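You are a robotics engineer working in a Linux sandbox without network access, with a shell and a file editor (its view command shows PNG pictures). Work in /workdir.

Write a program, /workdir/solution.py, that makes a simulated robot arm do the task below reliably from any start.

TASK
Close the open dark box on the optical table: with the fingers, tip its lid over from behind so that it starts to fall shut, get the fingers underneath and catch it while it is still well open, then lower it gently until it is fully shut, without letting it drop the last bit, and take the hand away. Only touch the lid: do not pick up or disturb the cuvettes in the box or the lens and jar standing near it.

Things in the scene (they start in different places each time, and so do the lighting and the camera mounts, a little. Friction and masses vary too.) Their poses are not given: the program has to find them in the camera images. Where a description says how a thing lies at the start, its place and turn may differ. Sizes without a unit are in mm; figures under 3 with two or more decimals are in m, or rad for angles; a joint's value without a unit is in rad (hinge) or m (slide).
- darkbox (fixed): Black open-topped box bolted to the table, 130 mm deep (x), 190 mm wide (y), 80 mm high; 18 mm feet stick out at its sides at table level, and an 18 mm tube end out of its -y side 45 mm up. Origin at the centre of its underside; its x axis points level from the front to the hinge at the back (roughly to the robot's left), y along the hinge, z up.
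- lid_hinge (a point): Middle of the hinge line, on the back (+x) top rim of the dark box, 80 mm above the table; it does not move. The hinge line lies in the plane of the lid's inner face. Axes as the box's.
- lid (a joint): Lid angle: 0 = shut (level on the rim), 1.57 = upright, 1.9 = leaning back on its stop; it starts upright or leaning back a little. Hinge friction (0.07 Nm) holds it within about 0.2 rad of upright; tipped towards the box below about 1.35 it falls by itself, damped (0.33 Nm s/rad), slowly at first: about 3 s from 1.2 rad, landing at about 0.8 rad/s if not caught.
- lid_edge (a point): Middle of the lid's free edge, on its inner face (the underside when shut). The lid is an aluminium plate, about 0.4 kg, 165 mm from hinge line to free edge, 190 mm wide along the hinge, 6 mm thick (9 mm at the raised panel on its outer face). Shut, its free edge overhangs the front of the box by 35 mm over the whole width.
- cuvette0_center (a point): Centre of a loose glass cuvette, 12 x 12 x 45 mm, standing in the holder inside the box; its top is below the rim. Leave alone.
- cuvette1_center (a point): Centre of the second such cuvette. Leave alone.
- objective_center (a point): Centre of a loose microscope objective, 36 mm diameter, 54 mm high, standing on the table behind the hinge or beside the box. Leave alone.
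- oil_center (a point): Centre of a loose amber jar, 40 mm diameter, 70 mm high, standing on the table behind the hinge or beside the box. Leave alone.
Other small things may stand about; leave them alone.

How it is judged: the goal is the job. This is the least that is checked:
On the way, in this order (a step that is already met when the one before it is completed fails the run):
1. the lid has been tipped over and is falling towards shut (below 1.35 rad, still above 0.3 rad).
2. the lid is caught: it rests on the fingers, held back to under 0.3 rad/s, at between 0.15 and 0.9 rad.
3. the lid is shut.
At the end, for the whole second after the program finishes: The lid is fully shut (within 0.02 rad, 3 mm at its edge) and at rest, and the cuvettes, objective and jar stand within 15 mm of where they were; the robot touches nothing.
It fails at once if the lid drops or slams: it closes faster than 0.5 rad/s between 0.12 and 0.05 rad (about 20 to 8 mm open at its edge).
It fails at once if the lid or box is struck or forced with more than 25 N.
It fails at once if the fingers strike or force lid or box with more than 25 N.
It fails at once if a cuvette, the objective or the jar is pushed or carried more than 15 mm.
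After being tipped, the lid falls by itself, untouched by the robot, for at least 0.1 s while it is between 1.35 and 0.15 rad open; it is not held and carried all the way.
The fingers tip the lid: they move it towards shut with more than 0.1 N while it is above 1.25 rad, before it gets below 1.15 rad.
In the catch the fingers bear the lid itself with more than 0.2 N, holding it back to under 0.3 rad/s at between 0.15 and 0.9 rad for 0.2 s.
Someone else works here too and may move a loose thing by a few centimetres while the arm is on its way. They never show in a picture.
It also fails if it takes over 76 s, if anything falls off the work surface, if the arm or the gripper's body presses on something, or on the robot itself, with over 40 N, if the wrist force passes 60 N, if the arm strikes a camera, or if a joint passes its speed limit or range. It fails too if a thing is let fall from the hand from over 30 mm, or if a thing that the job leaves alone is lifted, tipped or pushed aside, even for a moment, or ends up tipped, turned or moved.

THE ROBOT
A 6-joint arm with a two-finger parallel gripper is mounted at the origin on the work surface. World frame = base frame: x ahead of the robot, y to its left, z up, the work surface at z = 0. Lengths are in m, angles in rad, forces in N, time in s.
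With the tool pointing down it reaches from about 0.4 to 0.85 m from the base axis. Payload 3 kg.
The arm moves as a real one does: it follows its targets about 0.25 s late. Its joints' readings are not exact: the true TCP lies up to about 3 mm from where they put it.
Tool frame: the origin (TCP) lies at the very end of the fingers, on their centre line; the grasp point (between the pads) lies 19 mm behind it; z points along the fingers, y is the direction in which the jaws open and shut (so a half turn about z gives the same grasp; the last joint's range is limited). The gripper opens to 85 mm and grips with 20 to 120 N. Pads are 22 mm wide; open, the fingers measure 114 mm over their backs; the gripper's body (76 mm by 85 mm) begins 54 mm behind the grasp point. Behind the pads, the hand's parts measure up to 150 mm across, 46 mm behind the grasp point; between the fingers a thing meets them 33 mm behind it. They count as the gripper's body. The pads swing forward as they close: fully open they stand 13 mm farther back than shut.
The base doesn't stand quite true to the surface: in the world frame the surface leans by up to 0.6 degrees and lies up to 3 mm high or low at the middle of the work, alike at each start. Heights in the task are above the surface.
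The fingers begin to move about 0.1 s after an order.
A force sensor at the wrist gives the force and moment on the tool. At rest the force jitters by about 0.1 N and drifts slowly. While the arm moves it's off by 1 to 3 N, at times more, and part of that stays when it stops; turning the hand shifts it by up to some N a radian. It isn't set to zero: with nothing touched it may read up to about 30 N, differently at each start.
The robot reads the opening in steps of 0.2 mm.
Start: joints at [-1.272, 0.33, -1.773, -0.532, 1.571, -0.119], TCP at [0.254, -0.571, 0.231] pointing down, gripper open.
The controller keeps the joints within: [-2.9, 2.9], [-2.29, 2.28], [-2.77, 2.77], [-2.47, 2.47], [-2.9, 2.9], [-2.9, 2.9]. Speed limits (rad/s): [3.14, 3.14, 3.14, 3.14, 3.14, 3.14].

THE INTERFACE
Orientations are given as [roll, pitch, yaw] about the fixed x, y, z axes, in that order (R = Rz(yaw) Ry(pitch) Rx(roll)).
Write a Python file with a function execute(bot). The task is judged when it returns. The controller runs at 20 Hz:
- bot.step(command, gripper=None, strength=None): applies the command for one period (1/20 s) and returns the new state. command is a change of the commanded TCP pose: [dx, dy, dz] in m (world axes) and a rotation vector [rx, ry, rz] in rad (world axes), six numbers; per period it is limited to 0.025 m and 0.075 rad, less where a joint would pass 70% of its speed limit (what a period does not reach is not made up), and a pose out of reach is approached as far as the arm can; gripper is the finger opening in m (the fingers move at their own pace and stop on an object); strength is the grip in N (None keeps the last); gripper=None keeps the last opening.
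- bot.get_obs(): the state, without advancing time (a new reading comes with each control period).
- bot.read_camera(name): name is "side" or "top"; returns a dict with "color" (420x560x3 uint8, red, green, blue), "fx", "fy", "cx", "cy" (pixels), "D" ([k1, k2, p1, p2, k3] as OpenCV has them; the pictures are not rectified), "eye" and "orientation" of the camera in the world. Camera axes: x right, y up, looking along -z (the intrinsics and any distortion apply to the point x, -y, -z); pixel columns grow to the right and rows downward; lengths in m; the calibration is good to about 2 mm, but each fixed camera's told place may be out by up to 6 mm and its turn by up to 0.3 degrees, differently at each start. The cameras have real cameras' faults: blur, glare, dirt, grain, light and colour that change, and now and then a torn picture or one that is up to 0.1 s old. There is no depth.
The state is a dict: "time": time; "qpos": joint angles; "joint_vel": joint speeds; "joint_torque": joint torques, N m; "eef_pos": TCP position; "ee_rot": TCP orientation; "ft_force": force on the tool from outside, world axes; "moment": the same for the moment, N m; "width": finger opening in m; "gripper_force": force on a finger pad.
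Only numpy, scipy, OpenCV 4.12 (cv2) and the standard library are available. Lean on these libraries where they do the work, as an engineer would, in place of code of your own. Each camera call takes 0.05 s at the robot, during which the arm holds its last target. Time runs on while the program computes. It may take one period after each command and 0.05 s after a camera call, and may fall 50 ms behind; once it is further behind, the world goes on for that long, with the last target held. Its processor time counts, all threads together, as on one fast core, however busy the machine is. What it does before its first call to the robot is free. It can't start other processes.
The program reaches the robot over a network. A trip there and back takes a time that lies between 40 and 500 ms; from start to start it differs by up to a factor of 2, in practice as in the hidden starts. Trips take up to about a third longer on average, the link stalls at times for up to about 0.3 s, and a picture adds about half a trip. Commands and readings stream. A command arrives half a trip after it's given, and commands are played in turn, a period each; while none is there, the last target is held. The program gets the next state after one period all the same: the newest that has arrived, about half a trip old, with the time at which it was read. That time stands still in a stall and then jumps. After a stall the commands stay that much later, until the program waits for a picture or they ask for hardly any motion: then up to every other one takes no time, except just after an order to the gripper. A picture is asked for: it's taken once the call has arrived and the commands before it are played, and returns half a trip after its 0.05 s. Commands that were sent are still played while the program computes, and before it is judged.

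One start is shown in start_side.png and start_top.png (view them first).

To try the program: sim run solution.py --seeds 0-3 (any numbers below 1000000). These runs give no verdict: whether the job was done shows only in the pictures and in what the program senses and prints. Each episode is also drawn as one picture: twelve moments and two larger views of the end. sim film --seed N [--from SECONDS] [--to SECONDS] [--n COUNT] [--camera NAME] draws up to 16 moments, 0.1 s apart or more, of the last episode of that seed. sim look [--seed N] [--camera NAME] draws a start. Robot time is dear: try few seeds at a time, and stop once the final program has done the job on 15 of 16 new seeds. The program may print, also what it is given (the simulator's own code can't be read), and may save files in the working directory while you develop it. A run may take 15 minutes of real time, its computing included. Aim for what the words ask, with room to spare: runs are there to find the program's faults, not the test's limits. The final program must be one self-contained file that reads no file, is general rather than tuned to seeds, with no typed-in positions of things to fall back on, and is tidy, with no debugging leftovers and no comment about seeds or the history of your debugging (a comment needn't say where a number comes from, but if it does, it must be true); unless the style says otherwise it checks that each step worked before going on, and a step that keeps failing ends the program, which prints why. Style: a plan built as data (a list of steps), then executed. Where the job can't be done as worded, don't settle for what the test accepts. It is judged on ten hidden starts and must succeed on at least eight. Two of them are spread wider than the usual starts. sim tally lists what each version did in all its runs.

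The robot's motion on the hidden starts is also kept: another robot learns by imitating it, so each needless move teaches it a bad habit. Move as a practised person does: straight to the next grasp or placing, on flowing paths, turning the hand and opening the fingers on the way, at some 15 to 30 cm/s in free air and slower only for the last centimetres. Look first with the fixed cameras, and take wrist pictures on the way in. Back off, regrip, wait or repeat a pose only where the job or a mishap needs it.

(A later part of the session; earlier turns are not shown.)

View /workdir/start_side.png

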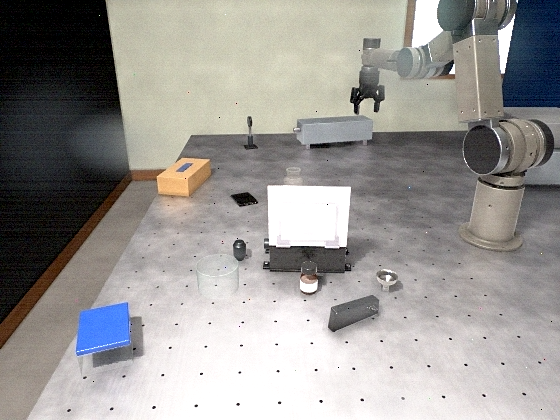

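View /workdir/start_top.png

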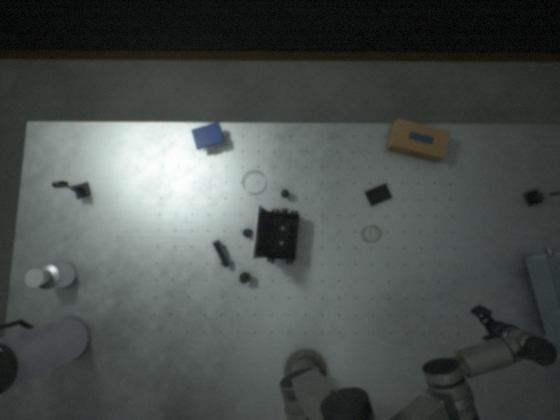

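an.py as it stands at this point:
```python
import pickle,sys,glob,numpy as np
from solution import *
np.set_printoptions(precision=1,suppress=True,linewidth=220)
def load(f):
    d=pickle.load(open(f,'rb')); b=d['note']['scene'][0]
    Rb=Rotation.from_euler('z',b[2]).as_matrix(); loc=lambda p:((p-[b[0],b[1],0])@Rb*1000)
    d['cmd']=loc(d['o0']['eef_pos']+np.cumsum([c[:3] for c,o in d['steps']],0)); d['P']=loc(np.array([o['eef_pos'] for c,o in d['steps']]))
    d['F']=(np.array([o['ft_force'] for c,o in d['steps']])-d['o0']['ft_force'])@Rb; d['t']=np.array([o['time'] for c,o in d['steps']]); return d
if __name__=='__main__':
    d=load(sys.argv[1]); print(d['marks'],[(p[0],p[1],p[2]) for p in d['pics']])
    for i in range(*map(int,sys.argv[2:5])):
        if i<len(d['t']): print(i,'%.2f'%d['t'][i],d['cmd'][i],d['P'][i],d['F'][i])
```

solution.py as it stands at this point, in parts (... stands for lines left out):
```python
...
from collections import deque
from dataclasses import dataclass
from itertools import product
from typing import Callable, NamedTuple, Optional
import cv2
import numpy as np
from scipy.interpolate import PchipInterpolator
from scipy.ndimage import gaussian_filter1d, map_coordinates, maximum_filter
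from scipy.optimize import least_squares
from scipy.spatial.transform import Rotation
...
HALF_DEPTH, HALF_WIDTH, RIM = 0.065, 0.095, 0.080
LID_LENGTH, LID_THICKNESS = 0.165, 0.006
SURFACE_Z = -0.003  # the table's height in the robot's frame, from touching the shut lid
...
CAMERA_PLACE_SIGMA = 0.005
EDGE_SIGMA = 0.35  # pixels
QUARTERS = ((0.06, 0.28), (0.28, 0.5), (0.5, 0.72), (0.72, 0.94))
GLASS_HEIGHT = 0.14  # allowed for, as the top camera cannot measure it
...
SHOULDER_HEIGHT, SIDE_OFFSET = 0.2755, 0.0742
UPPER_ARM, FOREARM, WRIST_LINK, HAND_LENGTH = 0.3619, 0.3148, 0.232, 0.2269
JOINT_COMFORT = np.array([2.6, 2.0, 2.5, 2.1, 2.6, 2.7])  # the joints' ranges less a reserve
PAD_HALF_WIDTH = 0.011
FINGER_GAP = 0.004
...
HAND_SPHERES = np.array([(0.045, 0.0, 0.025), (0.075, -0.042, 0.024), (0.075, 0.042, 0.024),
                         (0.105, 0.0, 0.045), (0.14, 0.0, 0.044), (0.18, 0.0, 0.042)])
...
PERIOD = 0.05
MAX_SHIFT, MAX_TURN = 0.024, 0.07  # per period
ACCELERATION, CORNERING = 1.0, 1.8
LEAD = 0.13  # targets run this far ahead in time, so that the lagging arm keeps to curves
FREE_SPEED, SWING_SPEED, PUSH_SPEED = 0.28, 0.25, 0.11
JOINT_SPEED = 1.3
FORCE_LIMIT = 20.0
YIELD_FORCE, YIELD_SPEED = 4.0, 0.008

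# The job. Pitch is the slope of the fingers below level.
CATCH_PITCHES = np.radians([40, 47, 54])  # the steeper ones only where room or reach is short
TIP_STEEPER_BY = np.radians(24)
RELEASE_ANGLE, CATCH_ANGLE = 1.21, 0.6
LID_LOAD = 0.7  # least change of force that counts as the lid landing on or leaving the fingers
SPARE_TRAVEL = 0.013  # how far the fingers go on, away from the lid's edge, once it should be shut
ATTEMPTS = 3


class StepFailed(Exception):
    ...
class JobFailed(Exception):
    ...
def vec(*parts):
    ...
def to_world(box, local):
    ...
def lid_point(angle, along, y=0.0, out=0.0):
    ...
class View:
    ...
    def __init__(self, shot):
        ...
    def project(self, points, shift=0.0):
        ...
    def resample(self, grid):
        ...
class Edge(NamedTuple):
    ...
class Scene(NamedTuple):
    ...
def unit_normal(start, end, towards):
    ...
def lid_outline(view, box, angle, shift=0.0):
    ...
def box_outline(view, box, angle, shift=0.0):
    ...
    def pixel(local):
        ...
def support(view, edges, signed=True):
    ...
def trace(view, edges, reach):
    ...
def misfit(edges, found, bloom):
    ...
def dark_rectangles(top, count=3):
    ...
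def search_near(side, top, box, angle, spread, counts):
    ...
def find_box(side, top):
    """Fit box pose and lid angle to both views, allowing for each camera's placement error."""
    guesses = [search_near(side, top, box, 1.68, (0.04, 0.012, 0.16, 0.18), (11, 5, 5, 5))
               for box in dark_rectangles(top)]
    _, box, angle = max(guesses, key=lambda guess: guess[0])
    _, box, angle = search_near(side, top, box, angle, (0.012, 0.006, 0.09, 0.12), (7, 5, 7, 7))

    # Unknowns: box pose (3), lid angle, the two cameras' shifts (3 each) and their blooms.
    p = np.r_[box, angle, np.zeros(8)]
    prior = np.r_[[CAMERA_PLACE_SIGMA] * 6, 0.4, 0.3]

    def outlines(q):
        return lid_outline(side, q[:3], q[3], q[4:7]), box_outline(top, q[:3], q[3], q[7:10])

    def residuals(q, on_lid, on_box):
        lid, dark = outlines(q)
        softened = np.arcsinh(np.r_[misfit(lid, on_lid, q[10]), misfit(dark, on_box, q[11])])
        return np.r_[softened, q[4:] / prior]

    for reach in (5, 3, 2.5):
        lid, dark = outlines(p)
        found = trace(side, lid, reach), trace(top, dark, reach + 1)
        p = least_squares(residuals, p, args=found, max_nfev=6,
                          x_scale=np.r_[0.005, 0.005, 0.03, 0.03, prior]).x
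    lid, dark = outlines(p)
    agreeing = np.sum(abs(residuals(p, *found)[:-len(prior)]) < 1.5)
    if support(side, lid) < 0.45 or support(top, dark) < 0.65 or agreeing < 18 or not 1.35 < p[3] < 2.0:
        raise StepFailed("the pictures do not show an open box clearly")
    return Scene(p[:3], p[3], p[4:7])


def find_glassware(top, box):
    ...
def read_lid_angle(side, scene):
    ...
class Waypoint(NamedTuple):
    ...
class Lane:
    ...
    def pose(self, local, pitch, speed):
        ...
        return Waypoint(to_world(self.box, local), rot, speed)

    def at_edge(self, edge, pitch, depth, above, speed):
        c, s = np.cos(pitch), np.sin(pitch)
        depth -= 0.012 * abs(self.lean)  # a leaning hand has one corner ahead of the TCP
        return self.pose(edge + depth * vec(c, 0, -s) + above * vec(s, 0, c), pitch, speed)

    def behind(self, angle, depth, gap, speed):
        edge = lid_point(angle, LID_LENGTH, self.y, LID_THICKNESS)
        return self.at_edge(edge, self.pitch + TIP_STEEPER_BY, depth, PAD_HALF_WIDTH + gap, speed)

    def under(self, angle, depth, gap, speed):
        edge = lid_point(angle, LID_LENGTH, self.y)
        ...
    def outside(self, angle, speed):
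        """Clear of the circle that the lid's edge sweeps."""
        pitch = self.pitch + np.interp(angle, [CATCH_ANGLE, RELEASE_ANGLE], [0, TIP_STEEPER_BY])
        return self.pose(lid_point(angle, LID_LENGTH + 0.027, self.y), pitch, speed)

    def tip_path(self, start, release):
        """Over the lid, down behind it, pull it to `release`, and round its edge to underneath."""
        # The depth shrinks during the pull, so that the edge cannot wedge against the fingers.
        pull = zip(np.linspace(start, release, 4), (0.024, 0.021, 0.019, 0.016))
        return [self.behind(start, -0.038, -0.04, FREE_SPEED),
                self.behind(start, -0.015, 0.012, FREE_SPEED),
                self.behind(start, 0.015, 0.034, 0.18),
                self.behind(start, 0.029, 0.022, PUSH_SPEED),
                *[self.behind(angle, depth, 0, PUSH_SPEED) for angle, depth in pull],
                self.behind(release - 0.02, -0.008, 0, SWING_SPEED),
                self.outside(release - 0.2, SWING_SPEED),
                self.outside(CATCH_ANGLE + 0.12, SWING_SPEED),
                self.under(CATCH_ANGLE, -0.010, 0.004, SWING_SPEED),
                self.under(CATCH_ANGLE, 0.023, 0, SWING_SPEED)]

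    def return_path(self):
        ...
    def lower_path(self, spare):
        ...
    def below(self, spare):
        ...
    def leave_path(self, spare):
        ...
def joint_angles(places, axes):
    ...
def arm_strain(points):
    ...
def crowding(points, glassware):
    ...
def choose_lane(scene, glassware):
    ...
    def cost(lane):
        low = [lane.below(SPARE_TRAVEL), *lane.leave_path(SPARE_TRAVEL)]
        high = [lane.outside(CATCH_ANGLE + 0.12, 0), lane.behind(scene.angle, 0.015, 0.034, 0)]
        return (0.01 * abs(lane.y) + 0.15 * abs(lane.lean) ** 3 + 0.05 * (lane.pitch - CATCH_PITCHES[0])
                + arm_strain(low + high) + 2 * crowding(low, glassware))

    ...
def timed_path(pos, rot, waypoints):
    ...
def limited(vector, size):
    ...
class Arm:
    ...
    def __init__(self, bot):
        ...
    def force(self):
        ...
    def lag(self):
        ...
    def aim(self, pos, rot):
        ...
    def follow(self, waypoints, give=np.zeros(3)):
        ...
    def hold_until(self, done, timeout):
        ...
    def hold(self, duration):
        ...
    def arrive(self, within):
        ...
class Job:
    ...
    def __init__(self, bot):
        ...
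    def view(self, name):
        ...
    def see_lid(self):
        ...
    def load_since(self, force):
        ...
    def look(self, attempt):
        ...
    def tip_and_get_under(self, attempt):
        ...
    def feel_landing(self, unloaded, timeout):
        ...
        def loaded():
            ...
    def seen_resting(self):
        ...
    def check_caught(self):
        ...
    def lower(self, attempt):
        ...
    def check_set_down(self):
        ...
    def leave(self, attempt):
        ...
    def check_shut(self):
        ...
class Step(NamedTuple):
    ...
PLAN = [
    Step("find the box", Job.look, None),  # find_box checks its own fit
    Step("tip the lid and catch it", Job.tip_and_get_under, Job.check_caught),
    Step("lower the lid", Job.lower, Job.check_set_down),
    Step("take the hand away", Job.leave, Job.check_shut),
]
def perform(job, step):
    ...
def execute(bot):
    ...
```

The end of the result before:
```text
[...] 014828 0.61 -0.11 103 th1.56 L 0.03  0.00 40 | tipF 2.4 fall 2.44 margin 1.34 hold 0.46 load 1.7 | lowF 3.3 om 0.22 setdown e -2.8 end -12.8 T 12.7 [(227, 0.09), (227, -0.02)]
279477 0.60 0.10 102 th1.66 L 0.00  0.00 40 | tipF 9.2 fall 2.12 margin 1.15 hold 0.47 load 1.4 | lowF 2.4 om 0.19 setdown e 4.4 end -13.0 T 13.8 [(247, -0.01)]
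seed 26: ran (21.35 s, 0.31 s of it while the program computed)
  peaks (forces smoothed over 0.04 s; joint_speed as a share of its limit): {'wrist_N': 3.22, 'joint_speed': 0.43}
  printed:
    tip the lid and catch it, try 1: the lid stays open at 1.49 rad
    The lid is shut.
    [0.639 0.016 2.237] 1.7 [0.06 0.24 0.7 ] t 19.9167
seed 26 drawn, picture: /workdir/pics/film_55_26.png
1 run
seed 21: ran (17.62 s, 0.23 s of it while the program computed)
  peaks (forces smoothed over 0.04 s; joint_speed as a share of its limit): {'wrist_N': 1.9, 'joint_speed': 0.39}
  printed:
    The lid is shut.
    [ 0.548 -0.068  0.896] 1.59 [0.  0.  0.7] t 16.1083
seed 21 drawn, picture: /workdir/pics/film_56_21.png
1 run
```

```bash
cd /workdir; python3 - <<'E'
from an import *
for f in [sorted(glob.glob('data/r_*'))[i] for i in (-5,-3)]:
    d=load(f); m=dict(d['marks']); P,F=d['P'],d['F']; a=m['tip the lid and catch it']; k=np.argmax(P[:a,0])
    print(f,d['note']['scene'][1]); f0=np.median(F[k-5:k],0)
    for i in range(k-8,k+16): print('  tip',d['t'][i],d['cmd'][i],P[i],F[i]-f0)
E
```

```text
data/r_1799216285880289396.pkl 1.6461642786378872
  tip 4.0833 [121.8 -60.  224.9] [ 71.3 -61.6 269.7] [ 1.2 -0.4  0.3]
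  tip 4.1083 [115.6 -60.  223.3] [ 77.6 -61.6 269.4] [ 0.9 -0.3  0.1]
  tip 4.175 [107.8 -60.  224.2] [ 92.4 -61.4 268.6] [ 0.3 -0.1 -0.2]
  tip 4.2167 [101.2 -60.  225.2] [100.6 -61.4 267.6] [ 0.1 -0.9 -0.3]
  tip 4.2667 [ 95.4 -60.  225.8] [109.6 -61.3 265.9] [-0.1  0.  -0.4]
  tip 4.3333 [ 89.8 -60.  226.9] [119.2 -61.2 262.4] [-0.  -0.2  1.4]
  tip 4.3833 [ 84.4 -60.  228.7] [123.8 -61.1 257.9] [0.1 0.4 0.1]
  tip 4.4333 [ 79.1 -60.  230.6] [126.  -61.  252.7] [0.  0.4 0. ]
  tip 4.475 [ 73.7 -60.  231.7] [126.2 -60.9 248.3] [-0.6 -0.   0.4]
  tip 4.5333 [ 68.1 -60.  231.8] [126.2 -60.6 242. ] [-0.9 -0.   0.3]
  tip 4.5667 [ 62.6 -60.  231.1] [126.2 -60.2 238.8] [ 1.   0.1 -0.1]
  tip 4.6167 [ 57.1 -60.  230.4] [124.4 -59.7 234.8] [ 0.9 -0.3  0.3]
  tip 4.6833 [ 51.6 -60.  230. ] [118.7 -59.6 231.6] [-0.2 -0.4 -0.1]
  tip 4.7333 [ 46.1 -60.  229.6] [113.3 -60.1 230.5] [-0.5  0.1 -0.9]
  tip 4.7833 [ 40.6 -60.  229. ] [106.9 -61.1 230.2] [-1.2  0.  -0.2]
  tip 4.825 [ 35.2 -60.  228. ] [101.5 -61.7 229.8] [-0.8 -0.7  1.2]
  tip 4.8833 [ 29.8 -60.  226.7] [ 94.8 -60.7 228.4] [ 2.3 -3.3  9.1]
  tip 4.9083 [ 24.4 -60.  225.8] [ 92.1 -60.  227.7] [ 2.8 -3.3  6.9]
  tip 4.9417 [ 19.4 -60.  226.8] [ 88.2 -59.4 227.1] [ 1.7 -2.4  5.3]
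  tip 5.025 [ 16.  -60.  233.3] [ 78.4 -59.2 227.1] [ 1.3 -1.7  2.1]
  tip 5.0583 [ 14.3 -60.  244.8] [ 74.4 -59.1 227.1] [ 1.  -1.  -0.4]
  tip 5.125 [ 11.8 -60.  253.8] [ 66.6 -58.9 227.4] [ 1.2  0.2 -0.5]
  tip 5.1833 [  6.4 -60.  254.7] [ 59.9 -59.2 228. ] [ 1.   0.4 -0.1]
  tip 5.225 [ -3.4 -60.  250. ] [ 55.1 -59.5 228.5] [ 0.8 -0.2 -0.2]
data/r_1799216286382279477.pkl 1.6621891000708395
  tip 4.5083 [129.6   0.  225.8] [ 84.2  -2.  268.7] [-0.4  0.1 -0.2]
  tip 4.5583 [125.3  -0.  221.7] [ 95.1  -1.6 268.4] [-0.7  0.5 -0.6]
  tip 4.6 [118.9  -0.  220.4] [103.2  -1.5 268.1] [-0.3  0.  -0.3]
  tip 4.6583 [111.1   0.  221.4] [113.4  -1.5 265.8] [-0.2  0.3 -0.3]
  tip 4.7083 [104.6  -0.  222.3] [120.7  -1.4 262.2] [ 0.4 -0.2  0. ]
  tip 4.725 [ 98.8  -0.  222.9] [122.6  -1.4 260.8] [ 0.6 -0.1  0. ]
  tip 4.7667 [ 93.3   0.  224.1] [126.4  -1.3 256.8] [0.  0.  0.3]
  tip 4.8583 [ 87.9   0.  226. ] [129.2  -1.2 247.1] [-0.1  0.2 -0.8]
  tip 4.9083 [ 82.6  -0.  227.9] [129.2  -1.  242. ] [-1.2  0.6 -0.3]
  tip 4.9583 [ 77.2  -0.  229.1] [128.9  -0.5 237. ] [ 0.3  0.  -0.5]
  tip 4.9917 [ 71.7   0.  229.3] [127.5  -0.2 234.1] [ 0.3 -0.5 -0.7]
  tip 5.0417 [ 66.1  -0.  228.6] [123.7  -0.  230.8] [ 0.1 -0.2 -0.4]
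  tip 5.0917 [ 60.6  -0.  227.9] [118.5  -0.2 228.8] [-0.1  0.5 -0.6]
  tip 5.15 [ 55.1   0.  227.5] [111.7  -1.2 228.3] [-0.6  0.2 -0.8]
  tip 5.2 [ 49.6  -0.  227.2] [106.3  -1.2 227.6] [ 2.9 -2.3  8.4]
  tip 5.2417 [ 44.1  -0.  226.8] [101.8  -0.2 225.9] [ 1.5 -2.3  6.2]
  tip 5.2917 [ 38.7  -0.  225.9] [ 96.5   1.1 224.1] [ 1.4 -1.2  4.2]
  tip 5.3417 [ 33.3   0.  224.6] [ 91.1   1.4 223.5] [ 1.  -1.2  4.2]
  tip 5.4 [ 27.9  -0.  223.4] [ 84.7   1.4 223.4] [ 0.3 -0.4  2.2]
  tip 5.45 [ 22.7  -0.  223.4] [ 79.1   1.4 223.3] [ 0.7 -0.5 -1.3]
  tip 5.475 [ 18.5  -0.  227.3] [ 76.2   1.4 223.3] [ 1.4 -0.7 -2.4]
  tip 5.525 [ 16.2  -0.  237.1] [ 70.    1.2 223.8] [ 0.8  0.6 -1.3]
  tip 5.5917 [ 14.4  -0.  248.3] [ 62.1   0.7 224.9] [ 0.6  0.3 -1.2]
  tip 5.6583 [ 10.4  -0.  253. ] [ 54.4   0.4 225.5] [ 0.5  0.7 -1.4]
```

```bash
cd /workdir; python3 - <<'E'
s=open('solution.py').read()
def rep(a,b):
    global s
    assert s.count(a)==1,a
    s=s.replace(a,b)
rep("TIP_STEEPER_BY = np.radians(24)\n","")
rep("""    def behind(self""",'''    def pitch_at(self, angle):
        """The more open the lid, the steeper the hand, so that it meets the lid nearly flat."""
        return np.interp(angle, [CATCH_ANGLE, RELEASE_ANGLE, 1.7], [self.pitch, self.pitch + 0.35, 1.38])

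    def behind(self''')
rep("self.pitch + TIP_STEEPER_BY, depth","self.pitch_at(angle), depth")
rep("""        pitch = self.pitch + np.interp(angle, [CATCH_ANGLE, RELEASE_ANGLE], [0, TIP_STEEPER_BY])
        return self.pose(lid_point(angle, LID_LENGTH + 0.027, self.y), pitch, speed)""","""        return self.pose(lid_point(angle, LID_LENGTH + 0.027, self.y), self.pitch_at(angle), speed)""")
rep("self.behind(start, -0.038, -0.04, FREE_SPEED)","self.behind(start, -0.030, -0.045, FREE_SPEED)")
rep("self.behind(start, -0.015, 0.012,","self.behind(start, -0.016, 0.014,")
rep("self.behind(start, 0.015, 0.034,","self.behind(start, 0.012, 0.036,")
rep("scene.angle, 0.015, 0.034","scene.angle, 0.012, 0.036")
rep("self.behind(start, 0.029, 0.022,","self.behind(start, 0.026, 0.022,")
rep("(0.024, 0.021, 0.019, 0.016)","(0.023, 0.021, 0.019, 0.016)")
open('solution.py','w').write(s)
E
OMP_NUM_THREADS=1 python3 off.py | tail -4; cat solution.py wrap.py > dev.py; sim run dev.py --seeds 18,23 | grep -v -e pkl -e drawn -e printed; python3 summ.py 2
```

```text
30 0.28 [0.442 0.081 1.828] lane 0.00 0.00 0.70 crowd 0.000
31 0.27 [ 0.628 -0.097  1.715] lane -0.06 0.24 0.70 crowd 0.000
0.43 0.13 42 -0.06 -0.42 0.70 202 [-0.26 -2.73 -1.32  1.52 -0.11] [ 0.568 -1.749  0.106  2.487  2.371  0.435] 0.092
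1
seed 18: ran (14.34 s, 0.28 s of it while the program computed)
  peaks (forces smoothed over 0.04 s; joint_speed as a share of its limit): {'wrist_N': 4.34, 'joint_speed': 0.26}
    The lid is shut.
    [ 0.619 -0.064  1.427] 1.65 [-0.06 -0.24  0.7 ] t 12.9
seed 23: ran (15.04 s, 0.27 s of it while the program computed)
  peaks (forces smoothed over 0.04 s; joint_speed as a share of its limit): {'wrist_N': 4.85, 'joint_speed': 0.27}
    The lid is shut.
    [0.602 0.102 1.776] 1.66 [0.  0.  0.7] t 13.5417
2 run
311864 0.62 -0.06  82 th1.65 L-0.06 -0.24 40 | tipF 5.2 fall 2.38 margin 1.42 hold 0.47 load 1.7 | lowF 2.2 om 0.19 setdown e -3.2 end -12.2 T 12.9 [(236, -0.03)]
083495 0.60 0.10 102 th1.66 L 0.00  0.00 40 | tipF 4.7 fall 1.83 margin 0.92 hold 0.47 load 1.6 | lowF 2.0 om 0.20 setdown e 5.0 end -13.0 T 13.5 [(242, -0.01)]
```

```bash
cd /workdir; sed -n '1,55p;285,640p' solution.py; awk 'length>115' solution.py
```

```text
"""Close the dark box: tip its lid from behind, catch it, and lower it until it is shut.

The closed fingers point down and towards the hinge. They reach over the lid and pull it
past its balance, swing round its free edge while it falls, and wait underneath. Then they
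follow the edge's arc down past the rim, within the lid's overhang, and back away.
"""
from collections import deque
from dataclasses import dataclass
from itertools import product
from typing import Callable, NamedTuple, Optional

import cv2
import numpy as np
from scipy.interpolate import PchipInterpolator
from scipy.ndimage import gaussian_filter1d, map_coordinates, maximum_filter
from scipy.optimize import least_squares
from scipy.spatial.transform import Rotation

cv2.setNumThreads(1)

# Box and lid. Box frame: x from the front to the hinge, y along the hinge, z up.
HALF_DEPTH, HALF_WIDTH, RIM = 0.065, 0.095, 0.080
LID_LENGTH, LID_THICKNESS = 0.165, 0.006
SURFACE_Z = -0.003  # the table's height in the robot's frame, from touching the shut lid

# Cameras.
CAMERA_PLACE_SIGMA = 0.005
EDGE_SIGMA = 0.35  # pixels
QUARTERS = ((0.06, 0.28), (0.28, 0.5), (0.5, 0.72), (0.72, 0.94))
GLASS_HEIGHT = 0.14  # allowed for, as the top camera cannot measure it

# Arm, with link lengths fitted to its joint and TCP readings.
SHOULDER_HEIGHT, SIDE_OFFSET = 0.2755, 0.0742
UPPER_ARM, FOREARM, WRIST_LINK, HAND_LENGTH = 0.3619, 0.3148, 0.232, 0.2269
JOINT_COMFORT = np.array([2.6, 2.0, 2.5, 2.1, 2.6, 2.7])  # the joints' ranges less a reserve
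PAD_HALF_WIDTH = 0.011
FINGER_GAP = 0.004
# The closed hand as spheres: distance behind the TCP, sideways offset, radius.
HAND_SPHERES = np.array([(0.045, 0.0, 0.025), (0.075, -0.042, 0.024), (0.075, 0.042, 0.024),
                         (0.105, 0.0, 0.045), (0.14, 0.0, 0.044), (0.18, 0.0, 0.042)])

# Motion.
PERIOD = 0.05
MAX_SHIFT, MAX_TURN = 0.024, 0.07  # per period
ACCELERATION, CORNERING = 1.0, 1.8
LEAD = 0.13  # targets run this far ahead in time, so that the lagging arm keeps to curves
FREE_SPEED, SWING_SPEED, PUSH_SPEED = 0.28, 0.25, 0.11
JOINT_SPEED = 1.3
FORCE_LIMIT = 20.0
YIELD_FORCE, YIELD_SPEED = 4.0, 0.008

# The job. Pitch is the slope of the fingers below level.
CATCH_PITCHES = np.radians([40, 47, 54])  # the steeper ones only where room or reach is short
RELEASE_ANGLE, CATCH_ANGLE = 1.21, 0.6
LID_LOAD = 0.7  # least change of force that counts as the lid landing on or leaving the fingers
    for radius in radii:
        line = np.exp(-((distance - radius) / 0.005) ** 2)
        beside = np.exp(-((abs(distance - radius) - 0.011) / 0.004) ** 2)
        arcs = [cv2.filter2D(plan, -1, beside * part / beside[part].sum() - line * part / line[part].sum())
                for part in (sector == k for k in range(8))]
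        rings.append(np.sort(arcs, axis=0)[1:4].mean(0))
    best, which = np.max(rings, axis=0), np.argmax(rings, axis=0)
    see_through = cv2.blur(plan, (7, 7)) > np.median(plan) - 0.45
    clear_of_box = us[:, None] < -0.18
    peaks = np.argwhere((best == maximum_filter(best, 15)) & (best > 0.011) & see_through & clear_of_box)
    return [(*ground[i, j, :2], radii[which[i, j]], min(best[i, j] / 0.04, 1) ** 2) for i, j in peaks]


def read_lid_angle(side, scene):
    """The lid's angle in a side picture of the box."""
    angles = np.arange(-0.05, 1.95, 0.01)
    outline = lid_outline(side, scene.box, angles, scene.side_shift)
    return angles[gaussian_filter1d(support(side, outline[:3], signed=False), 1).argmax()]


# --------------------------------------------------------------------- paths

class Waypoint(NamedTuple):
    pos: np.ndarray
    rot: Rotation
    speed: float  # on the way to this point


@dataclass
class Lane:
    """Where along the lid's edge the hand works, and the paths it takes there.

    `lean` tilts the hand sideways within the plane of the fingers' flanks, which thus stay
    parallel to the edge. Hand poses are given by a lid angle, the `depth` by which the
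    fingers reach past the lid's edge, and the `gap` between their flank and that edge.
    Depths keep the edge near the middle of the pads, clear of the wider links behind them.
    """
    box: np.ndarray
    y: float
    lean: float
    pitch: float

    def pose(self, local, pitch, speed):
        rot = Rotation.from_euler("ZYX", [self.box[2], np.pi / 2 + pitch, self.lean])
        return Waypoint(to_world(self.box, local), rot, speed)

    def at_edge(self, edge, pitch, depth, above, speed):
        c, s = np.cos(pitch), np.sin(pitch)
        depth -= 0.012 * abs(self.lean)  # a leaning hand has one corner ahead of the TCP
        return self.pose(edge + depth * vec(c, 0, -s) + above * vec(s, 0, c), pitch, speed)

    def pitch_at(self, angle):
        """The more open the lid, the steeper the hand, so that it meets the lid nearly flat."""
        return np.interp(angle, [CATCH_ANGLE, RELEASE_ANGLE, 1.7], [self.pitch, self.pitch + 0.35, 1.38])

    def behind(self, angle, depth, gap, speed):
        edge = lid_point(angle, LID_LENGTH, self.y, LID_THICKNESS)
        return self.at_edge(edge, self.pitch_at(angle), depth, PAD_HALF_WIDTH + gap, speed)

    def under(self, angle, depth, gap, speed):
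        edge = lid_point(angle, LID_LENGTH, self.y)
        return self.at_edge(edge, self.pitch, depth, -PAD_HALF_WIDTH - gap, speed)

    def outside(self, angle, speed):
        """Clear of the circle that the lid's edge sweeps."""
        return self.pose(lid_point(angle, LID_LENGTH + 0.027, self.y), self.pitch_at(angle), speed)

    def tip_path(self, start, release):
        """Over the lid, down behind it, pull it to `release`, and round its edge to underneath."""
        # The depth shrinks during the pull, so that the edge cannot wedge against the fingers.
        pull = zip(np.linspace(start, release, 4), (0.023, 0.021, 0.019, 0.016))
        return [self.behind(start, -0.030, -0.045, FREE_SPEED),
                self.behind(start, -0.016, 0.014, FREE_SPEED),
                self.behind(start, 0.012, 0.036, 0.18),
                self.behind(start, 0.026, 0.022, PUSH_SPEED),
                *[self.behind(angle, depth, 0, PUSH_SPEED) for angle, depth in pull],
                self.behind(release - 0.02, -0.008, 0, SWING_SPEED),
                self.outside(release - 0.2, SWING_SPEED),
                self.outside(CATCH_ANGLE + 0.12, SWING_SPEED),
                self.under(CATCH_ANGLE, -0.010, 0.004, SWING_SPEED),
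                self.under(CATCH_ANGLE, 0.023, 0, SWING_SPEED)]

    def return_path(self):
        """From the catching pose back out and up, for another try at tipping."""
        return [self.outside(angle, SWING_SPEED) for angle in (CATCH_ANGLE, 1.0)]

    def lower_path(self, spare):
        """Down the edge's arc, ever more slowly, and on by `spare` once the lid should be shut."""
        # Here too the depth shrinks a little, against wedging.
        arc = ((0.5, 0.023, 0.05), (0.4, 0.023, 0.05), (0.3, 0.023, 0.05),
               (0.2, 0.022, 0.042), (0.1, 0.021, 0.032), (0.0, 0.0195, 0.032))
        return [*[self.under(angle, depth, 0, speed) for angle, depth, speed in arc], self.below(spare)]

    def below(self, spare):
        return self.under(0.0, 0.0195 + 0.4 * spare, spare, 0.024)

    def leave_path(self, spare):
        """Out from under the overhang, then up."""
        out = self.under(0.0, -0.012, spare, 0.15)
        return [out, Waypoint(out.pos + (0, 0, 0.09) - 0.02 * out.rot.apply((0, 0, 1)), out.rot, SWING_SPEED)]


def joint_angles(places, axes):
    """Inverse kinematics, elbow up, of TCP places (n, 3) and axes (n, 3, 3); also the reach to spare."""
    x, y, z = np.moveaxis(axes, -1, 0)
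    wrist = places - HAND_LENGTH * z
    heading = np.arctan2(wrist[:, 1], wrist[:, 0]) - np.arcsin(SIDE_OFFSET / np.hypot(*wrist[:, :2].T))
    ahead, across = vec(np.cos(heading), np.sin(heading), 0.0), vec(-np.sin(heading), np.cos(heading), 0.0)
    link = np.cross(z, across)
    link /= np.linalg.norm(link, axis=1, keepdims=True)
    joint4 = wrist - WRIST_LINK * link
    out, up = (joint4 * ahead).sum(1), joint4[:, 2] - SHOULDER_HEIGHT
    span = np.hypot(out, up)
    elbow = np.arccos(np.clip((span ** 2 - UPPER_ARM ** 2 - FOREARM ** 2) / (2 * UPPER_ARM * FOREARM), -1, 1))
    shoulder = np.arctan2(out, up) - np.arctan2(FOREARM * np.sin(elbow), UPPER_ARM + FOREARM * np.cos(elbow))
    link_slope = np.arctan2((link * ahead).sum(1), link[:, 2])
    joints = vec(heading, shoulder, -elbow, link_slope - shoulder - elbow, np.arccos(-(z * across).sum(1)),
                 np.arctan2(-(link * y).sum(1), (link * x).sum(1)))
    return joints, UPPER_ARM + FOREARM - span


def arm_strain(points):
    """How far these poses go into the reserve of the arm's reach and of its joints' ranges."""
    joints, spare_reach = joint_angles(np.array([p.pos for p in points]),
                                       np.array([p.rot.as_matrix() for p in points]))
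    return max(0.025 - spare_reach.min(), 0) + 0.1 * max((abs(joints) - JOINT_COMFORT).max(), 0)


def crowding(points, glassware):
    """How far the hand in these poses comes inside a safety margin round the glassware."""
    back, aside, size = HAND_SPHERES.T
    centres = np.array([p.pos + p.rot.apply(vec(0.0, aside, -back)) for p in points])
    total = 0.0
    for x, y, radius, belief in glassware:
        beside = np.hypot(centres[..., 0] - x, centres[..., 1] - y) - radius
        above = np.maximum(centres[..., 2] - GLASS_HEIGHT, 0)
        clearance = np.where(beside > 0, np.hypot(beside, above), above + 0.2 * beside) - size
        total += belief * max(0.02 - clearance.min(), 0)
    return total


def choose_lane(scene, glassware):
    """The most central, upright lane that the arm reaches well and that keeps off glassware."""
    def cost(lane):
        low = [lane.below(SPARE_TRAVEL), *lane.leave_path(SPARE_TRAVEL)]
        high = [lane.outside(CATCH_ANGLE + 0.12, 0), lane.behind(scene.angle, 0.012, 0.036, 0)]
        return (0.01 * abs(lane.y) + 0.15 * abs(lane.lean) ** 3 + 0.05 * (lane.pitch - CATCH_PITCHES[0])
                + arm_strain(low + high) + 2 * crowding(low, glassware))

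    options = product(np.linspace(-0.06, 0.06, 5), np.radians([-24, -14, 0, 14, 24]), CATCH_PITCHES)
    return min((Lane(scene.box, *option) for option in options), key=cost)


def timed_path(pos, rot, waypoints):
    """Targets, one a period, along a smooth curve from (pos, rot) through the waypoints."""
    places = np.array([pos] + [w.pos for w in waypoints])
    turns = np.array([np.zeros(3)] + [(w.rot * rot.inv()).as_rotvec() for w in waypoints])
    knots = np.r_[0, np.cumsum(np.linalg.norm(np.diff(places, axis=0), axis=1))]
    along = np.linspace(0, knots[-1], int(knots[-1] / 0.001) + 3)
    curve = PchipInterpolator(knots, np.c_[places, turns])(along)

    chords = np.diff(curve[:, :3], axis=0)
    lengths = np.linalg.norm(chords, axis=1)
    bend = np.linalg.norm(np.diff(chords / lengths[:, None], axis=0), axis=1) / lengths[1:]
    cap = np.array([w.speed for w in waypoints])[np.searchsorted(knots, along[1:-1]) - 1]
    joints, _ = joint_angles(curve[:, :3], (Rotation.from_rotvec(curve[:, 3:]) * rot).as_matrix())
    cap = np.minimum(cap, (JOINT_SPEED * lengths / (abs(np.diff(joints, axis=0)).max(1) + 1e-9))[1:])
    squared = np.r_[0, np.minimum(cap ** 2, CORNERING / (gaussian_filter1d(bend, 3) + 1e-6)), 0]
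    gain = 2 * ACCELERATION * np.r_[0, np.cumsum(lengths)]
    squared = np.minimum(np.minimum.accumulate(squared - gain) + gain,
                         np.minimum.accumulate((squared + gain)[::-1])[::-1] - gain)
    speed = np.sqrt(np.maximum(squared, 0))
    times = np.r_[0, np.cumsum(2 * lengths / (speed[1:] + speed[:-1]))]

    ticks = np.arange(-PERIOD, times[-1] + 3 * PERIOD, PERIOD)
    poses = gaussian_filter1d(vec(*[np.interp(ticks, times, c) for c in curve.T]), 0.7, axis=0, mode="nearest")
    poses = np.vstack([(poses + LEAD * np.gradient(poses, PERIOD, axis=0))[1:-1], curve[-1]])
    return [(p[:3], Rotation.from_rotvec(p[3:]) * rot) for p in poses]


def limited(vector, size):
    return vector * min(1.0, size / (np.linalg.norm(vector) + 1e-12))


class Arm:
    """Streams targets to the robot and keeps its latest readings."""

    def __init__(self, bot):
        self.bot = bot
        self.state = bot.get_obs()
        self.pos = np.array(self.state["eef_pos"], float)
        self.rot = Rotation.from_euler("xyz", self.state["ee_rot"])
        self.forces = deque([np.array(self.state["ft_force"])], maxlen=3)

    def force(self):
        return np.mean(self.forces, axis=0)

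    def lag(self):
        return np.linalg.norm(self.pos - self.state["eef_pos"])

    def aim(self, pos, rot):
        shift = limited(pos - self.pos, MAX_SHIFT)
        turn = limited((rot * self.rot.inv()).as_rotvec(), MAX_TURN)
        before = self.state["time"]
        self.state = self.bot.step(np.r_[shift, turn], gripper=FINGER_GAP)
        self.pos, self.rot = self.pos + shift, Rotation.from_rotvec(turn) * self.rot
        if self.state["time"] > before:
            self.forces.append(np.array(self.state["ft_force"]))

    def follow(self, waypoints, give=np.zeros(3)):
        """Run through the waypoints, yielding along `give` if pushed that way; returns how far."""
        free, yielded = self.force(), np.zeros(3)
        for pos, rot in timed_path(self.pos, self.rot, waypoints):
            self.aim(pos + yielded, rot)
            push = self.force() - free
            if np.linalg.norm(push) > FORCE_LIMIT:
                raise JobFailed("the hand ran into something")
            if push @ give > YIELD_FORCE:
                yielded += YIELD_SPEED * PERIOD * give
        return yielded

    def hold_until(self, done, timeout):
        """Hold the target until done() is true; False if that takes longer than `timeout`."""
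        for _ in range(round(timeout / PERIOD)):
            if done():
                return True
            self.aim(self.pos, self.rot)
        return done()

    def hold(self, duration):
        self.hold_until(lambda: False, duration)

    def arrive(self, within):
        if not self.hold_until(lambda: self.lag() < within, 2.5):
            raise JobFailed(f"the hand stopped {self.lag() * 1000:.0f} mm from its target")


# ------------------------------------------------------------------- the job

class Job:
    """The actions and checks that the plan is made of, and what they have found out."""

    def __init__(self, bot):
        self.bot = bot
        self.arm = Arm(bot)
        self.scene = self.lane = self.lid_angle = self.loaded = None
        self.spare = SPARE_TRAVEL

    def view(self, name):
        return View(self.bot.read_camera(name))

    def see_lid(self):
        return read_lid_angle(self.view("side"), self.scene)

    def load_since(self, force):
        """Growth of the wrist force in the direction in which the caught lid presses."""
        press = Rotation.from_euler("ZY", [self.scene.box[2], CATCH_ANGLE]).apply((0, 0, -1))
        return (self.arm.force() - force) @ press

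    def look(self, attempt):
        side, top = self.view("side"), self.view("top")
        self.scene = find_box(side, top)
        self.lid_angle = self.scene.angle
        self.lane = choose_lane(self.scene, find_glassware(top, self.scene.box))

    def tip_and_get_under(self, attempt):
        way_back = self.lane.return_path() if attempt else []
        self.arm.follow(way_back + self.lane.tip_path(self.lid_angle, RELEASE_ANGLE - 0.07 * attempt))

    def feel_landing(self, unloaded, timeout):
        """Whether the lid's weight comes onto the fingers within `timeout`, and stays there."""
        def loaded():
            return self.load_since(unloaded) > LID_LOAD

        if not self.arm.hold_until(loaded, timeout):
            return False
        self.arm.hold(0.2)
        return loaded()

    def seen_resting(self):
        """Whether two pictures show the lid at rest on the fingers; raises if it rests elsewhere."""
        before = self.see_lid()
        self.arm.hold(0.6)
        self.lid_angle = self.see_lid()
        if abs(self.lid_angle - before) > 0.025:
            return False
        if self.lid_angle > 1.33:
            raise StepFailed(f"the lid stays open at {self.lid_angle:.2f} rad")
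        if self.lid_angle < CATCH_ANGLE - 0.2:
            raise JobFailed("the lid fell past the fingers")
        return self.lid_angle < CATCH_ANGLE + 0.2

    def check_caught(self):
        """Wait for the lid's weight; if it is not felt to land, look where the lid is."""
        self.arm.arrive(0.003)
        unloaded = self.arm.force()
        for timeout in (2.5, 1.0, 1.0, 1.0):
            if self.feel_landing(unloaded, timeout) or self.seen_resting():
                self.loaded = self.arm.force()
                return
        raise JobFailed("the lid did not come to rest on the fingers")

    def lower(self, attempt):
        if attempt:
            self.spare += 0.005
        path = [self.lane.below(self.spare)] if attempt else self.lane.lower_path(self.spare)
        # If the lid's edge pushes the fingers away, the box is nearer than it looked.
        yaw = self.lane.box[2]
        yielded = self.arm.follow(path, give=-vec(np.cos(yaw), np.sin(yaw), 0.0))
        self.lane.box = self.lane.box + (*yielded[:2], 0.0)

    def check_set_down(self):
        """The fingers are relieved of the lid's weight once it rests on the rim."""
        self.arm.arrive(0.002)
        if not self.arm.hold_until(lambda: self.load_since(self.loaded) < -LID_LOAD, 0.8):
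            if self.see_lid() > 0.02:
                raise StepFailed("the lid still rests on the fingers")

    def leave(self, attempt):
        self.arm.follow(self.lane.leave_path(self.spare))

    def check_shut(self):
        if not any(self.see_lid() < 0.05 for _ in range(ATTEMPTS)):
            raise JobFailed("the lid does not look shut")
        self.arm.arrive(0.01)


class Step(NamedTuple):
    name: str
    action: Callable
    check: Optional[Callable]


PLAN = [
    Step("find the box", Job.look, None),  # find_box checks its own fit
    Step("tip the lid and catch it", Job.tip_and_get_under, Job.check_caught),
    Step("lower the lid", Job.lower, Job.check_set_down),
    Step("take the hand away", Job.leave, Job.check_shut),
]


def perform(job, step):
    for attempt in range(ATTEMPTS):
        try:
            step.action(job, attempt)
            if step.check:
                step.check(job)
            return
        except StepFailed as problem:
            print(f"{step.name}, try {attempt + 1}: {problem}")
    raise JobFailed(f"it failed {ATTEMPTS} times")


def execute(bot):
    job = Job(bot)
    for step in PLAN:
```

```bash
cd /workdir; cat > stress.py <<'E'
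import pickle,glob
from solution import *
rng=np.random.default_rng(0)
def mod(c,g,n,tear=0):
    c=dict(c); im=np.clip(c['color']*g+rng.normal(0,n,c['color'].shape[:2])[...,None],0,255).astype(np.uint8)
    if tear: r=rng.integers(190,270); im[r:]=np.roll(im[r:],tear,1)
    c['color']=im; return View(c)
for name,a,b in (('bright',(1.5,0),(1,0)),('vbright',(2.2,0),(1.6,0)),('dark',(.35,5),(.5,3)),('torn side',(1,0,6),(1,0)),('torn top',(1,0),(1,0,6))):
    rej=[];bad=[]
    for i,f in enumerate(sorted(glob.glob('data/g_*.pkl'))):
        d=pickle.load(open(f,'rb')); s0=find_box(View(d['side'][0]),View(d['top'][0]))
        try: s=find_box(mod(d['side'][1],*a),mod(d['top'][1],*b))
        except StepFailed: rej.append(i); continue
        dx=(s.box[:2]-s0.box[:2])@[np.cos(s0.box[2]),np.sin(s0.box[2])]
        if abs(dx)>.003 or abs(s.angle-s0.angle)>.04 or abs(s.box[2]-s0.box[2])>.03: bad.append((i,round(dx*1000),round(float(s.box[2]-s0.box[2]),2),round(float(s.angle-s0.angle),2)))
    print(name,'rejected',rej,'off',bad)
E
python3 stress.py
```

```text
bright rejected [5, 10, 19, 26, 29, 31] off []
vbright rejected [1, 4, 5, 10, 11, 12, 15, 16, 17, 18, 19, 22, 23, 25, 26, 27, 28, 29, 31] off []
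dark rejected [19] off []
torn side rejected [2] off [(12, -4, 0.01, 0.02), (26, 5, 0.01, -0.03), (28, -5, 0.01, 0.01)]
torn top rejected [5, 11, 19] off [(0, -21, -0.01, 0.12), (2, -10, -0.0, -0.0), (3, -18, 0.0, 0.01), (4, -5, -0.0, 0.01), (6, -19, -0.0, 0.01), (9, -18, 0.0, 0.01), (10, -19, 0.0, 0.01), (12, -6, -0.01, 0.02), (14, -17, -0.0, 0.01), (15, -17, 0.0, 0.01), (18, -18, -0.01, 0.0), (21, -20, 0.0, 0.02), (23, -18, 0.0, 0.01), (24, -18, 0.0, 0.01), (27, -19, -0.0, 0.01), (28, -15, 0.01, -0.0), (29, -18, -0.01, 0.0), (30, -16, -0.01, -0.0)]
```

```bash
cd /workdir; python3 - <<'E'
import pickle,glob,numpy as np,cv2
for i,f in enumerate(sorted(glob.glob('data/g_*.pkl'))):
    d=pickle.load(open(f,'rb'))
    for n in ('side','top'):
        G=[cv2.GaussianBlur(c['color'].mean(2).astype(np.float32),(0,0),1.5) for c in d[n]]; G=[g/g.mean() for g in G]; M=np.median(G,0)
        for k,g in enumerate(G):
            X=np.gradient(g,axis=1); Y=np.gradient(M,axis=1)
            sh=[np.argmin([((np.roll(X[r:r+20],s,1)-Y[r:r+20])[:,20:-20]**2).mean() for s in range(-15,16)])-15 for r in range(0,420,20)]
            if np.sum(np.abs(sh[5:])>0)>0: print(i,n,k,np.array(sh))
E
sed 's/    if support(side, lid) < 0.45.*/    global DBG; DBG=(support(side,lid),support(top,dark),agreeing)\n    if False:/' solution.py > s2.py; python3 - <<'E'
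import pickle,glob,s2
from s2 import *
def mod(c,g):
    c=dict(c); c['color']=np.clip(c['color']*g,0,255).astype(np.uint8); return View(c)
for g in (1.5,2.2):
  for i,f in enumerate(sorted(glob.glob('data/g_*.pkl'))):
    d=pickle.load(open(f,'rb')); s0=find_box(View(d['side'][0]),View(d['top'][0])); s=find_box(mod(d['side'][1],g),View(d['top'][1]))
    dx=(s.box[:2]-s0.box[:2])@[np.cos(s0.box[2]),np.sin(s0.box[2])]; dy=(s.box[:2]-s0.box[:2])@[-np.sin(s0.box[2]),np.cos(s0.box[2])]
    if s2.DBG[0]<.45 or s2.DBG[2]<18: print(g,i,np.round(s2.DBG,2),round(dx*1000),round(dy*1000),round(float(s.box[2]-s0.box[2]),2),round(float(s.angle-s0.angle),2))
E
```

```text
1.5 5 [ 0.26  0.86 15.  ] 0 1 -0.01 -0.0
1.5 10 [ 0.44  0.97 22.  ] 0 0 0.0 -0.0
1.5 19 [ 0.33  0.96 17.  ] 0 -1 -0.0 -0.02
1.5 26 [ 0.33  0.93 15.  ] 2 -2 0.0 -0.01
1.5 29 [ 0.33  0.97 14.  ] 1 0 0.0 -0.02
1.5 31 [ 0.27  0.96 15.  ] 1 0 0.0 -0.01
2.2 1 [ 0.4   0.94 20.  ] 1 0 0.0 -0.01
2.2 4 [ 0.44  0.95 16.  ] 4 0 -0.01 -0.04
2.2 5 [ 0.09  0.86 15.  ] 0 1 -0.01 -0.0
2.2 10 [ 0.    0.97 11.  ] 0 -1 0.0 -0.02
2.2 11 [ 0.12  0.93 16.  ] 0 1 -0.0 -0.01
2.2 12 [ 0.42  0.97 17.  ] 2 1 0.0 -0.03
2.2 15 [ 0.34  0.93 17.  ] 0 -1 0.0 -0.0
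2.2 16 [ 0.42  0.95 19.  ] 0 0 -0.0 -0.0
2.2 17 [ 0.08  0.95 15.  ] 1 0 -0.0 -0.02
2.2 18 [ 0.43  0.88 19.  ] 1 0 -0.0 -0.0
2.2 19 [ 0.27  0.96 16.  ] 0 0 -0.0 -0.02
2.2 22 [ 0.37  0.95 17.  ] 3 1 -0.0 -0.01
2.2 23 [ 0.38  0.89 18.  ] 1 -1 0.0 -0.01
2.2 25 [ 0.42  0.92 17.  ] 1 0 0.0 -0.01
2.2 26 [ 0.12  0.93 15.  ] 2 -2 0.0 -0.02
2.2 27 [ 0.25  0.95 16.  ] 1 -3 0.0 -0.02
2.2 28 [ 0.32  0.94 14.  ] 2 -1 0.0 -0.03
2.2 29 [ 0.22  0.98 12.  ] 2 -3 0.0 -0.02
2.2 31 [ 0.03  0.95 13.  ] 2 -8 0.0 -0.01
```

```bash
cd /workdir; python3 - <<'E'
s=open('solution.py').read()
a="""    if support(side, lid) < 0.45 or support(top, dark) < 0.65 or agreeing < 18 or not 1.35 < p[3] < 2.0:
"""
assert a in s
s=s.replace(a,"""    # Glare can wash the lid out of the side picture; a clear top picture makes up for that.
    clear = support(top, dark) > max(0.65, 0.95 - support(side, lid))
    if not (clear and agreeing > 10 and 1.35 < p[3] < 2.0):
""").replace("from touching the shut lid","estimated by touching the shut lid")
open('solution.py','w').write(s)
E
md5sum solution.py; cat solution.py wrap.py > dev.py; sim run dev.py --seeds 1000-1015 | grep -v -e pkl -e drawn -e printed: | sed 's/peaks (.*): //' | paste - - - - | cut -c1-230; python3 summ.py 16
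```

```text
a58ce7b0de5797c6381f1767a418bcbd  solution.py
seed 1000: ran (14.54 s, 0.51 s of it while the program computed)	  {'wrist_N': 3.3, 'joint_speed': 0.4}	    find the box, try 1: the pictures do not show an open box clearly	    The lid is shut.
    [0.583 0.039 0.948] 1.69 [0.  0.  0.7] t 13.0417	seed 1001: ran (13.02 s, 0.3 s of it while the program computed)	  {'wrist_N': 2.51, 'joint_speed': 0.42}	    The lid is shut.
    [ 0.637 -0.231  2.007] 1.58 [0.06 0.24 0.94] t 11.5917	seed 1002: ran (12.78 s, 0.3 s of it while the program computed)	  {'wrist_N': 2.23, 'joint_speed': 0.4}	    The lid is shut.
    [ 0.478 -0.117  0.955] 1.56 [0.03 0.   0.7 ] t 11.375	seed 1003: ran (12.99 s, 0.38 s of it while the program computed)	  {'wrist_N': 3.43, 'joint_speed': 0.29}	    The lid is shut.
    [0.434 0.011 1.83 ] 1.56 [0.03 0.   0.7 ] t 11.5417	seed 1004: ran (12.92 s, 0.38 s of it while the program computed)	  {'wrist_N': 4.2, 'joint_speed': 0.4}	    The lid is shut.
    [ 0.458 -0.176  0.931] 1.66 [-0.06  0.    0.7 ] t 11.4167	seed 1005: ran (14.05 s, 0.3 s of it while the program computed)	  {'wrist_N': 2.65, 'joint_speed': 0.31}	    The lid is shut.
    [0.586 0.192 1.379] 1.69 [0.  0.  0.7] t 12.6167	seed 1006: ran (14.11 s, 0.28 s of it while the program computed)	  {'wrist_N': 2.56, 'joint_speed': 0.24}	    The lid is shut.
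    [0.628 0.026 1.375] 1.7 [-0.06  0.    0.7 ] t 12.6917	seed 1007: ran (13.43 s, 0.29 s of it while the program computed)	  {'wrist_N': 3.68, 'joint_speed': 0.26}	    The lid is shut.
    [0.58  0.051 1.508] 1.6 [-0.06  0.    0.7 ] t 11.9917	seed 1008: ran (13.73 s, 0.28 s of it while the program computed)	  {'wrist_N': 4.88, 'joint_speed': 0.28}	    The lid is shut.
    [0.461 0.05  1.75 ] 1.68 [0.03 0.   0.7 ] t 12.2333	seed 1009: ran (14.29 s, 0.28 s of it while the program computed)	  {'wrist_N': 3.14, 'joint_speed': 0.27}	    The lid is shut.
    [0.582 0.066 1.552] 1.6 [-0.03  0.    0.7 ] t 12.8	seed 1010: ran (13.06 s, 0.3 s of it while the program computed)	  {'wrist_N': 4.35, 'joint_speed': 0.3}	    The lid is shut.
    [ 0.481 -0.03   1.491] 1.57 [0.03 0.   0.7 ] t 11.5667	seed 1011: ran (13.95 s, 0.28 s of it while the program computed)	  {'wrist_N': 2.29, 'joint_speed': 0.39}	    The lid is shut.
    [0.446 0.047 1.247] 1.64 [-0.03  0.    0.7 ] t 12.525	seed 1012: ran (13.85 s, 0.28 s of it while the program computed)	  {'wrist_N': 3.67, 'joint_speed': 0.35}	    The lid is shut.
    [0.552 0.007 1.961] 1.68 [-0.03  0.    0.7 ] t 12.3417	seed 1013: ran (13.07 s, 0.27 s of it while the program computed)	  {'wrist_N': 4.27, 'joint_speed': 0.42}	    The lid is shut.
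    [ 0.609 -0.185  1.688] 1.65 [0.03 0.   0.7 ] t 11.6083	seed 1014: ran (13.36 s, 0.28 s of it while the program computed)	  {'wrist_N': 3.62, 'joint_speed': 0.42}	    The lid is shut.
    [ 0.61  -0.031  2.207] 1.62 [0.06 0.24 0.7 ] t 11.9167	seed 1015: ran (13.77 s, 0.27 s of it while the program computed)	  {'wrist_N': 4.83, 'joint_speed': 0.28}	    The lid is shut.
    [0.596 0.11  1.803] 1.68 [0.  0.  0.7] t 12.3083	16 run		
560850 0.64 -0.23 115 th1.58 L 0.06  0.24 54 | tipF 2.8 fall 2.00 margin 0.95 hold 0.45 load 1.7 | lowF 2.8 om 0.20 setdown e 2.7 end -12.7 T 11.6 [(210, -0.02)]
214894 0.48 -0.12  55 th1.56 L 0.03  0.00 40 | tipF 2.3 fall 1.89 margin 0.99 hold 0.45 load 1.3 | lowF 1.7 om 0.21 setdown e 0.5 end -12.5 T 11.4 [(209, -0.01)]
124118 0.43 0.01 105 th1.56 L 0.03  0.00 40 | tipF 3.4 fall 1.46 margin 0.54 hold 0.46 load 1.6 | lowF 2.3 om 0.21 setdown e 0.1 end -12.1 T 11.5 [(206, -0.02)]
463195 0.58 0.04  54 th1.69 L 0.00  0.00 40 | tipF 3.5 fall 1.44 margin 0.50 hold 0.49 load 1.5 | lowF 3.4 om 0.20 setdown e -0.1 end -12.3 T 13.0 [(0, 1.7), (0, 1.68), (222, -0.01)]
224439 0.46 -0.18  53 th1.66 L-0.06  0.00 40 | tipF 4.2 fall 1.29 margin 0.38 hold 0.50 load 2.5 | lowF 3.8 om 0.20 setdown e 4.4 end -12.6 T 11.4 [(200, -0.01)]
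828191 0.63 0.03  79 th1.70 L-0.06  0.00 40 | tipF 2.4 fall 1.96 margin 1.04 hold 0.49 load 1.4 | lowF 1.8 om 0.21 setdown e 0.5 end -12.4 T 12.7 [(234, -0.01)]
347758 0.59 0.19  79 th1.69 L 0.00  0.00 40 | tipF 3.1 fall 1.61 margin 0.65 hold 0.51 load 1.1 | lowF 2.0 om 0.22 setdown e 4.4 end -12.2 T 12.6 [(232, -0.01)]
635952 0.58 0.05  86 th1.60 L-0.06  0.00 40 | tipF 3.8 fall 1.34 margin 0.44 hold 0.41 load 1.5 | lowF 3.8 om 0.20 setdown e 6.2 end -12.6 T 12.0 [(217, -0.01)]
383161 0.46 0.05 100 th1.68 L 0.03  0.00 40 | tipF 5.5 fall 1.38 margin 0.47 hold 0.44 load 2.5 | lowF 3.2 om 0.21 setdown e 3.3 end -12.1 T 12.2 [(220, -0.01)]
909069 0.48 -0.03  85 th1.57 L 0.03  0.00 40 | tipF 4.3 fall 1.38 margin 0.49 hold 0.46 load 2.3 | lowF 3.5 om 0.20 setdown e -0.5 end -11.9 T 11.6 [(206, -0.02)]
645520 0.58 0.07  89 th1.60 L-0.03  0.00 40 | tipF 3.0 fall 1.94 margin 1.03 hold 0.46 load 1.1 | lowF 1.4 om 0.19 setdown e 6.9 end -12.2 T 12.8 [(230, -0.02)]
222427 0.45 0.05  71 th1.64 L-0.03  0.00 40 | tipF 2.2 fall 2.11 margin 1.22 hold 0.50 load 1.5 | lowF 1.8 om 0.21 setdown e 0.3 end -12.3 T 12.5 [(230, -0.01)]
050070 0.61 -0.18  97 th1.65 L 0.03  0.00 40 | tipF 4.2 fall 1.50 margin 0.59 hold 0.53 load 1.5 | lowF 4.4 om 0.20 setdown e -1.1 end -12.7 T 11.6 [(211, -0.01)]
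648808 0.55 0.01 112 th1.68 L-0.03  0.00 40 | tipF 3.3 fall 1.59 margin 0.68 hold 0.46 load 1.8 | lowF 3.4 om 0.22 setdown e 2.5 end -12.8 T 12.3 [(224, -0.02)]
042340 0.61 -0.03 126 th1.62 L 0.06  0.24 40 | tipF 4.0 fall 1.54 margin 0.54 hold 0.42 load 1.7 | lowF 2.6 om 0.19 setdown e -1.0 end -12.6 T 11.9 [(216, -0.01)]
888494 0.60 0.11 103 th1.68 L 0.00  0.00 40 | tipF 4.8 fall 1.46 margin 0.59 hold 0.42 load 1.8 | lowF 2.9 om 0.22 setdown e 0.7 end -12.5 T 12.3 [(226, -0.02)]
```

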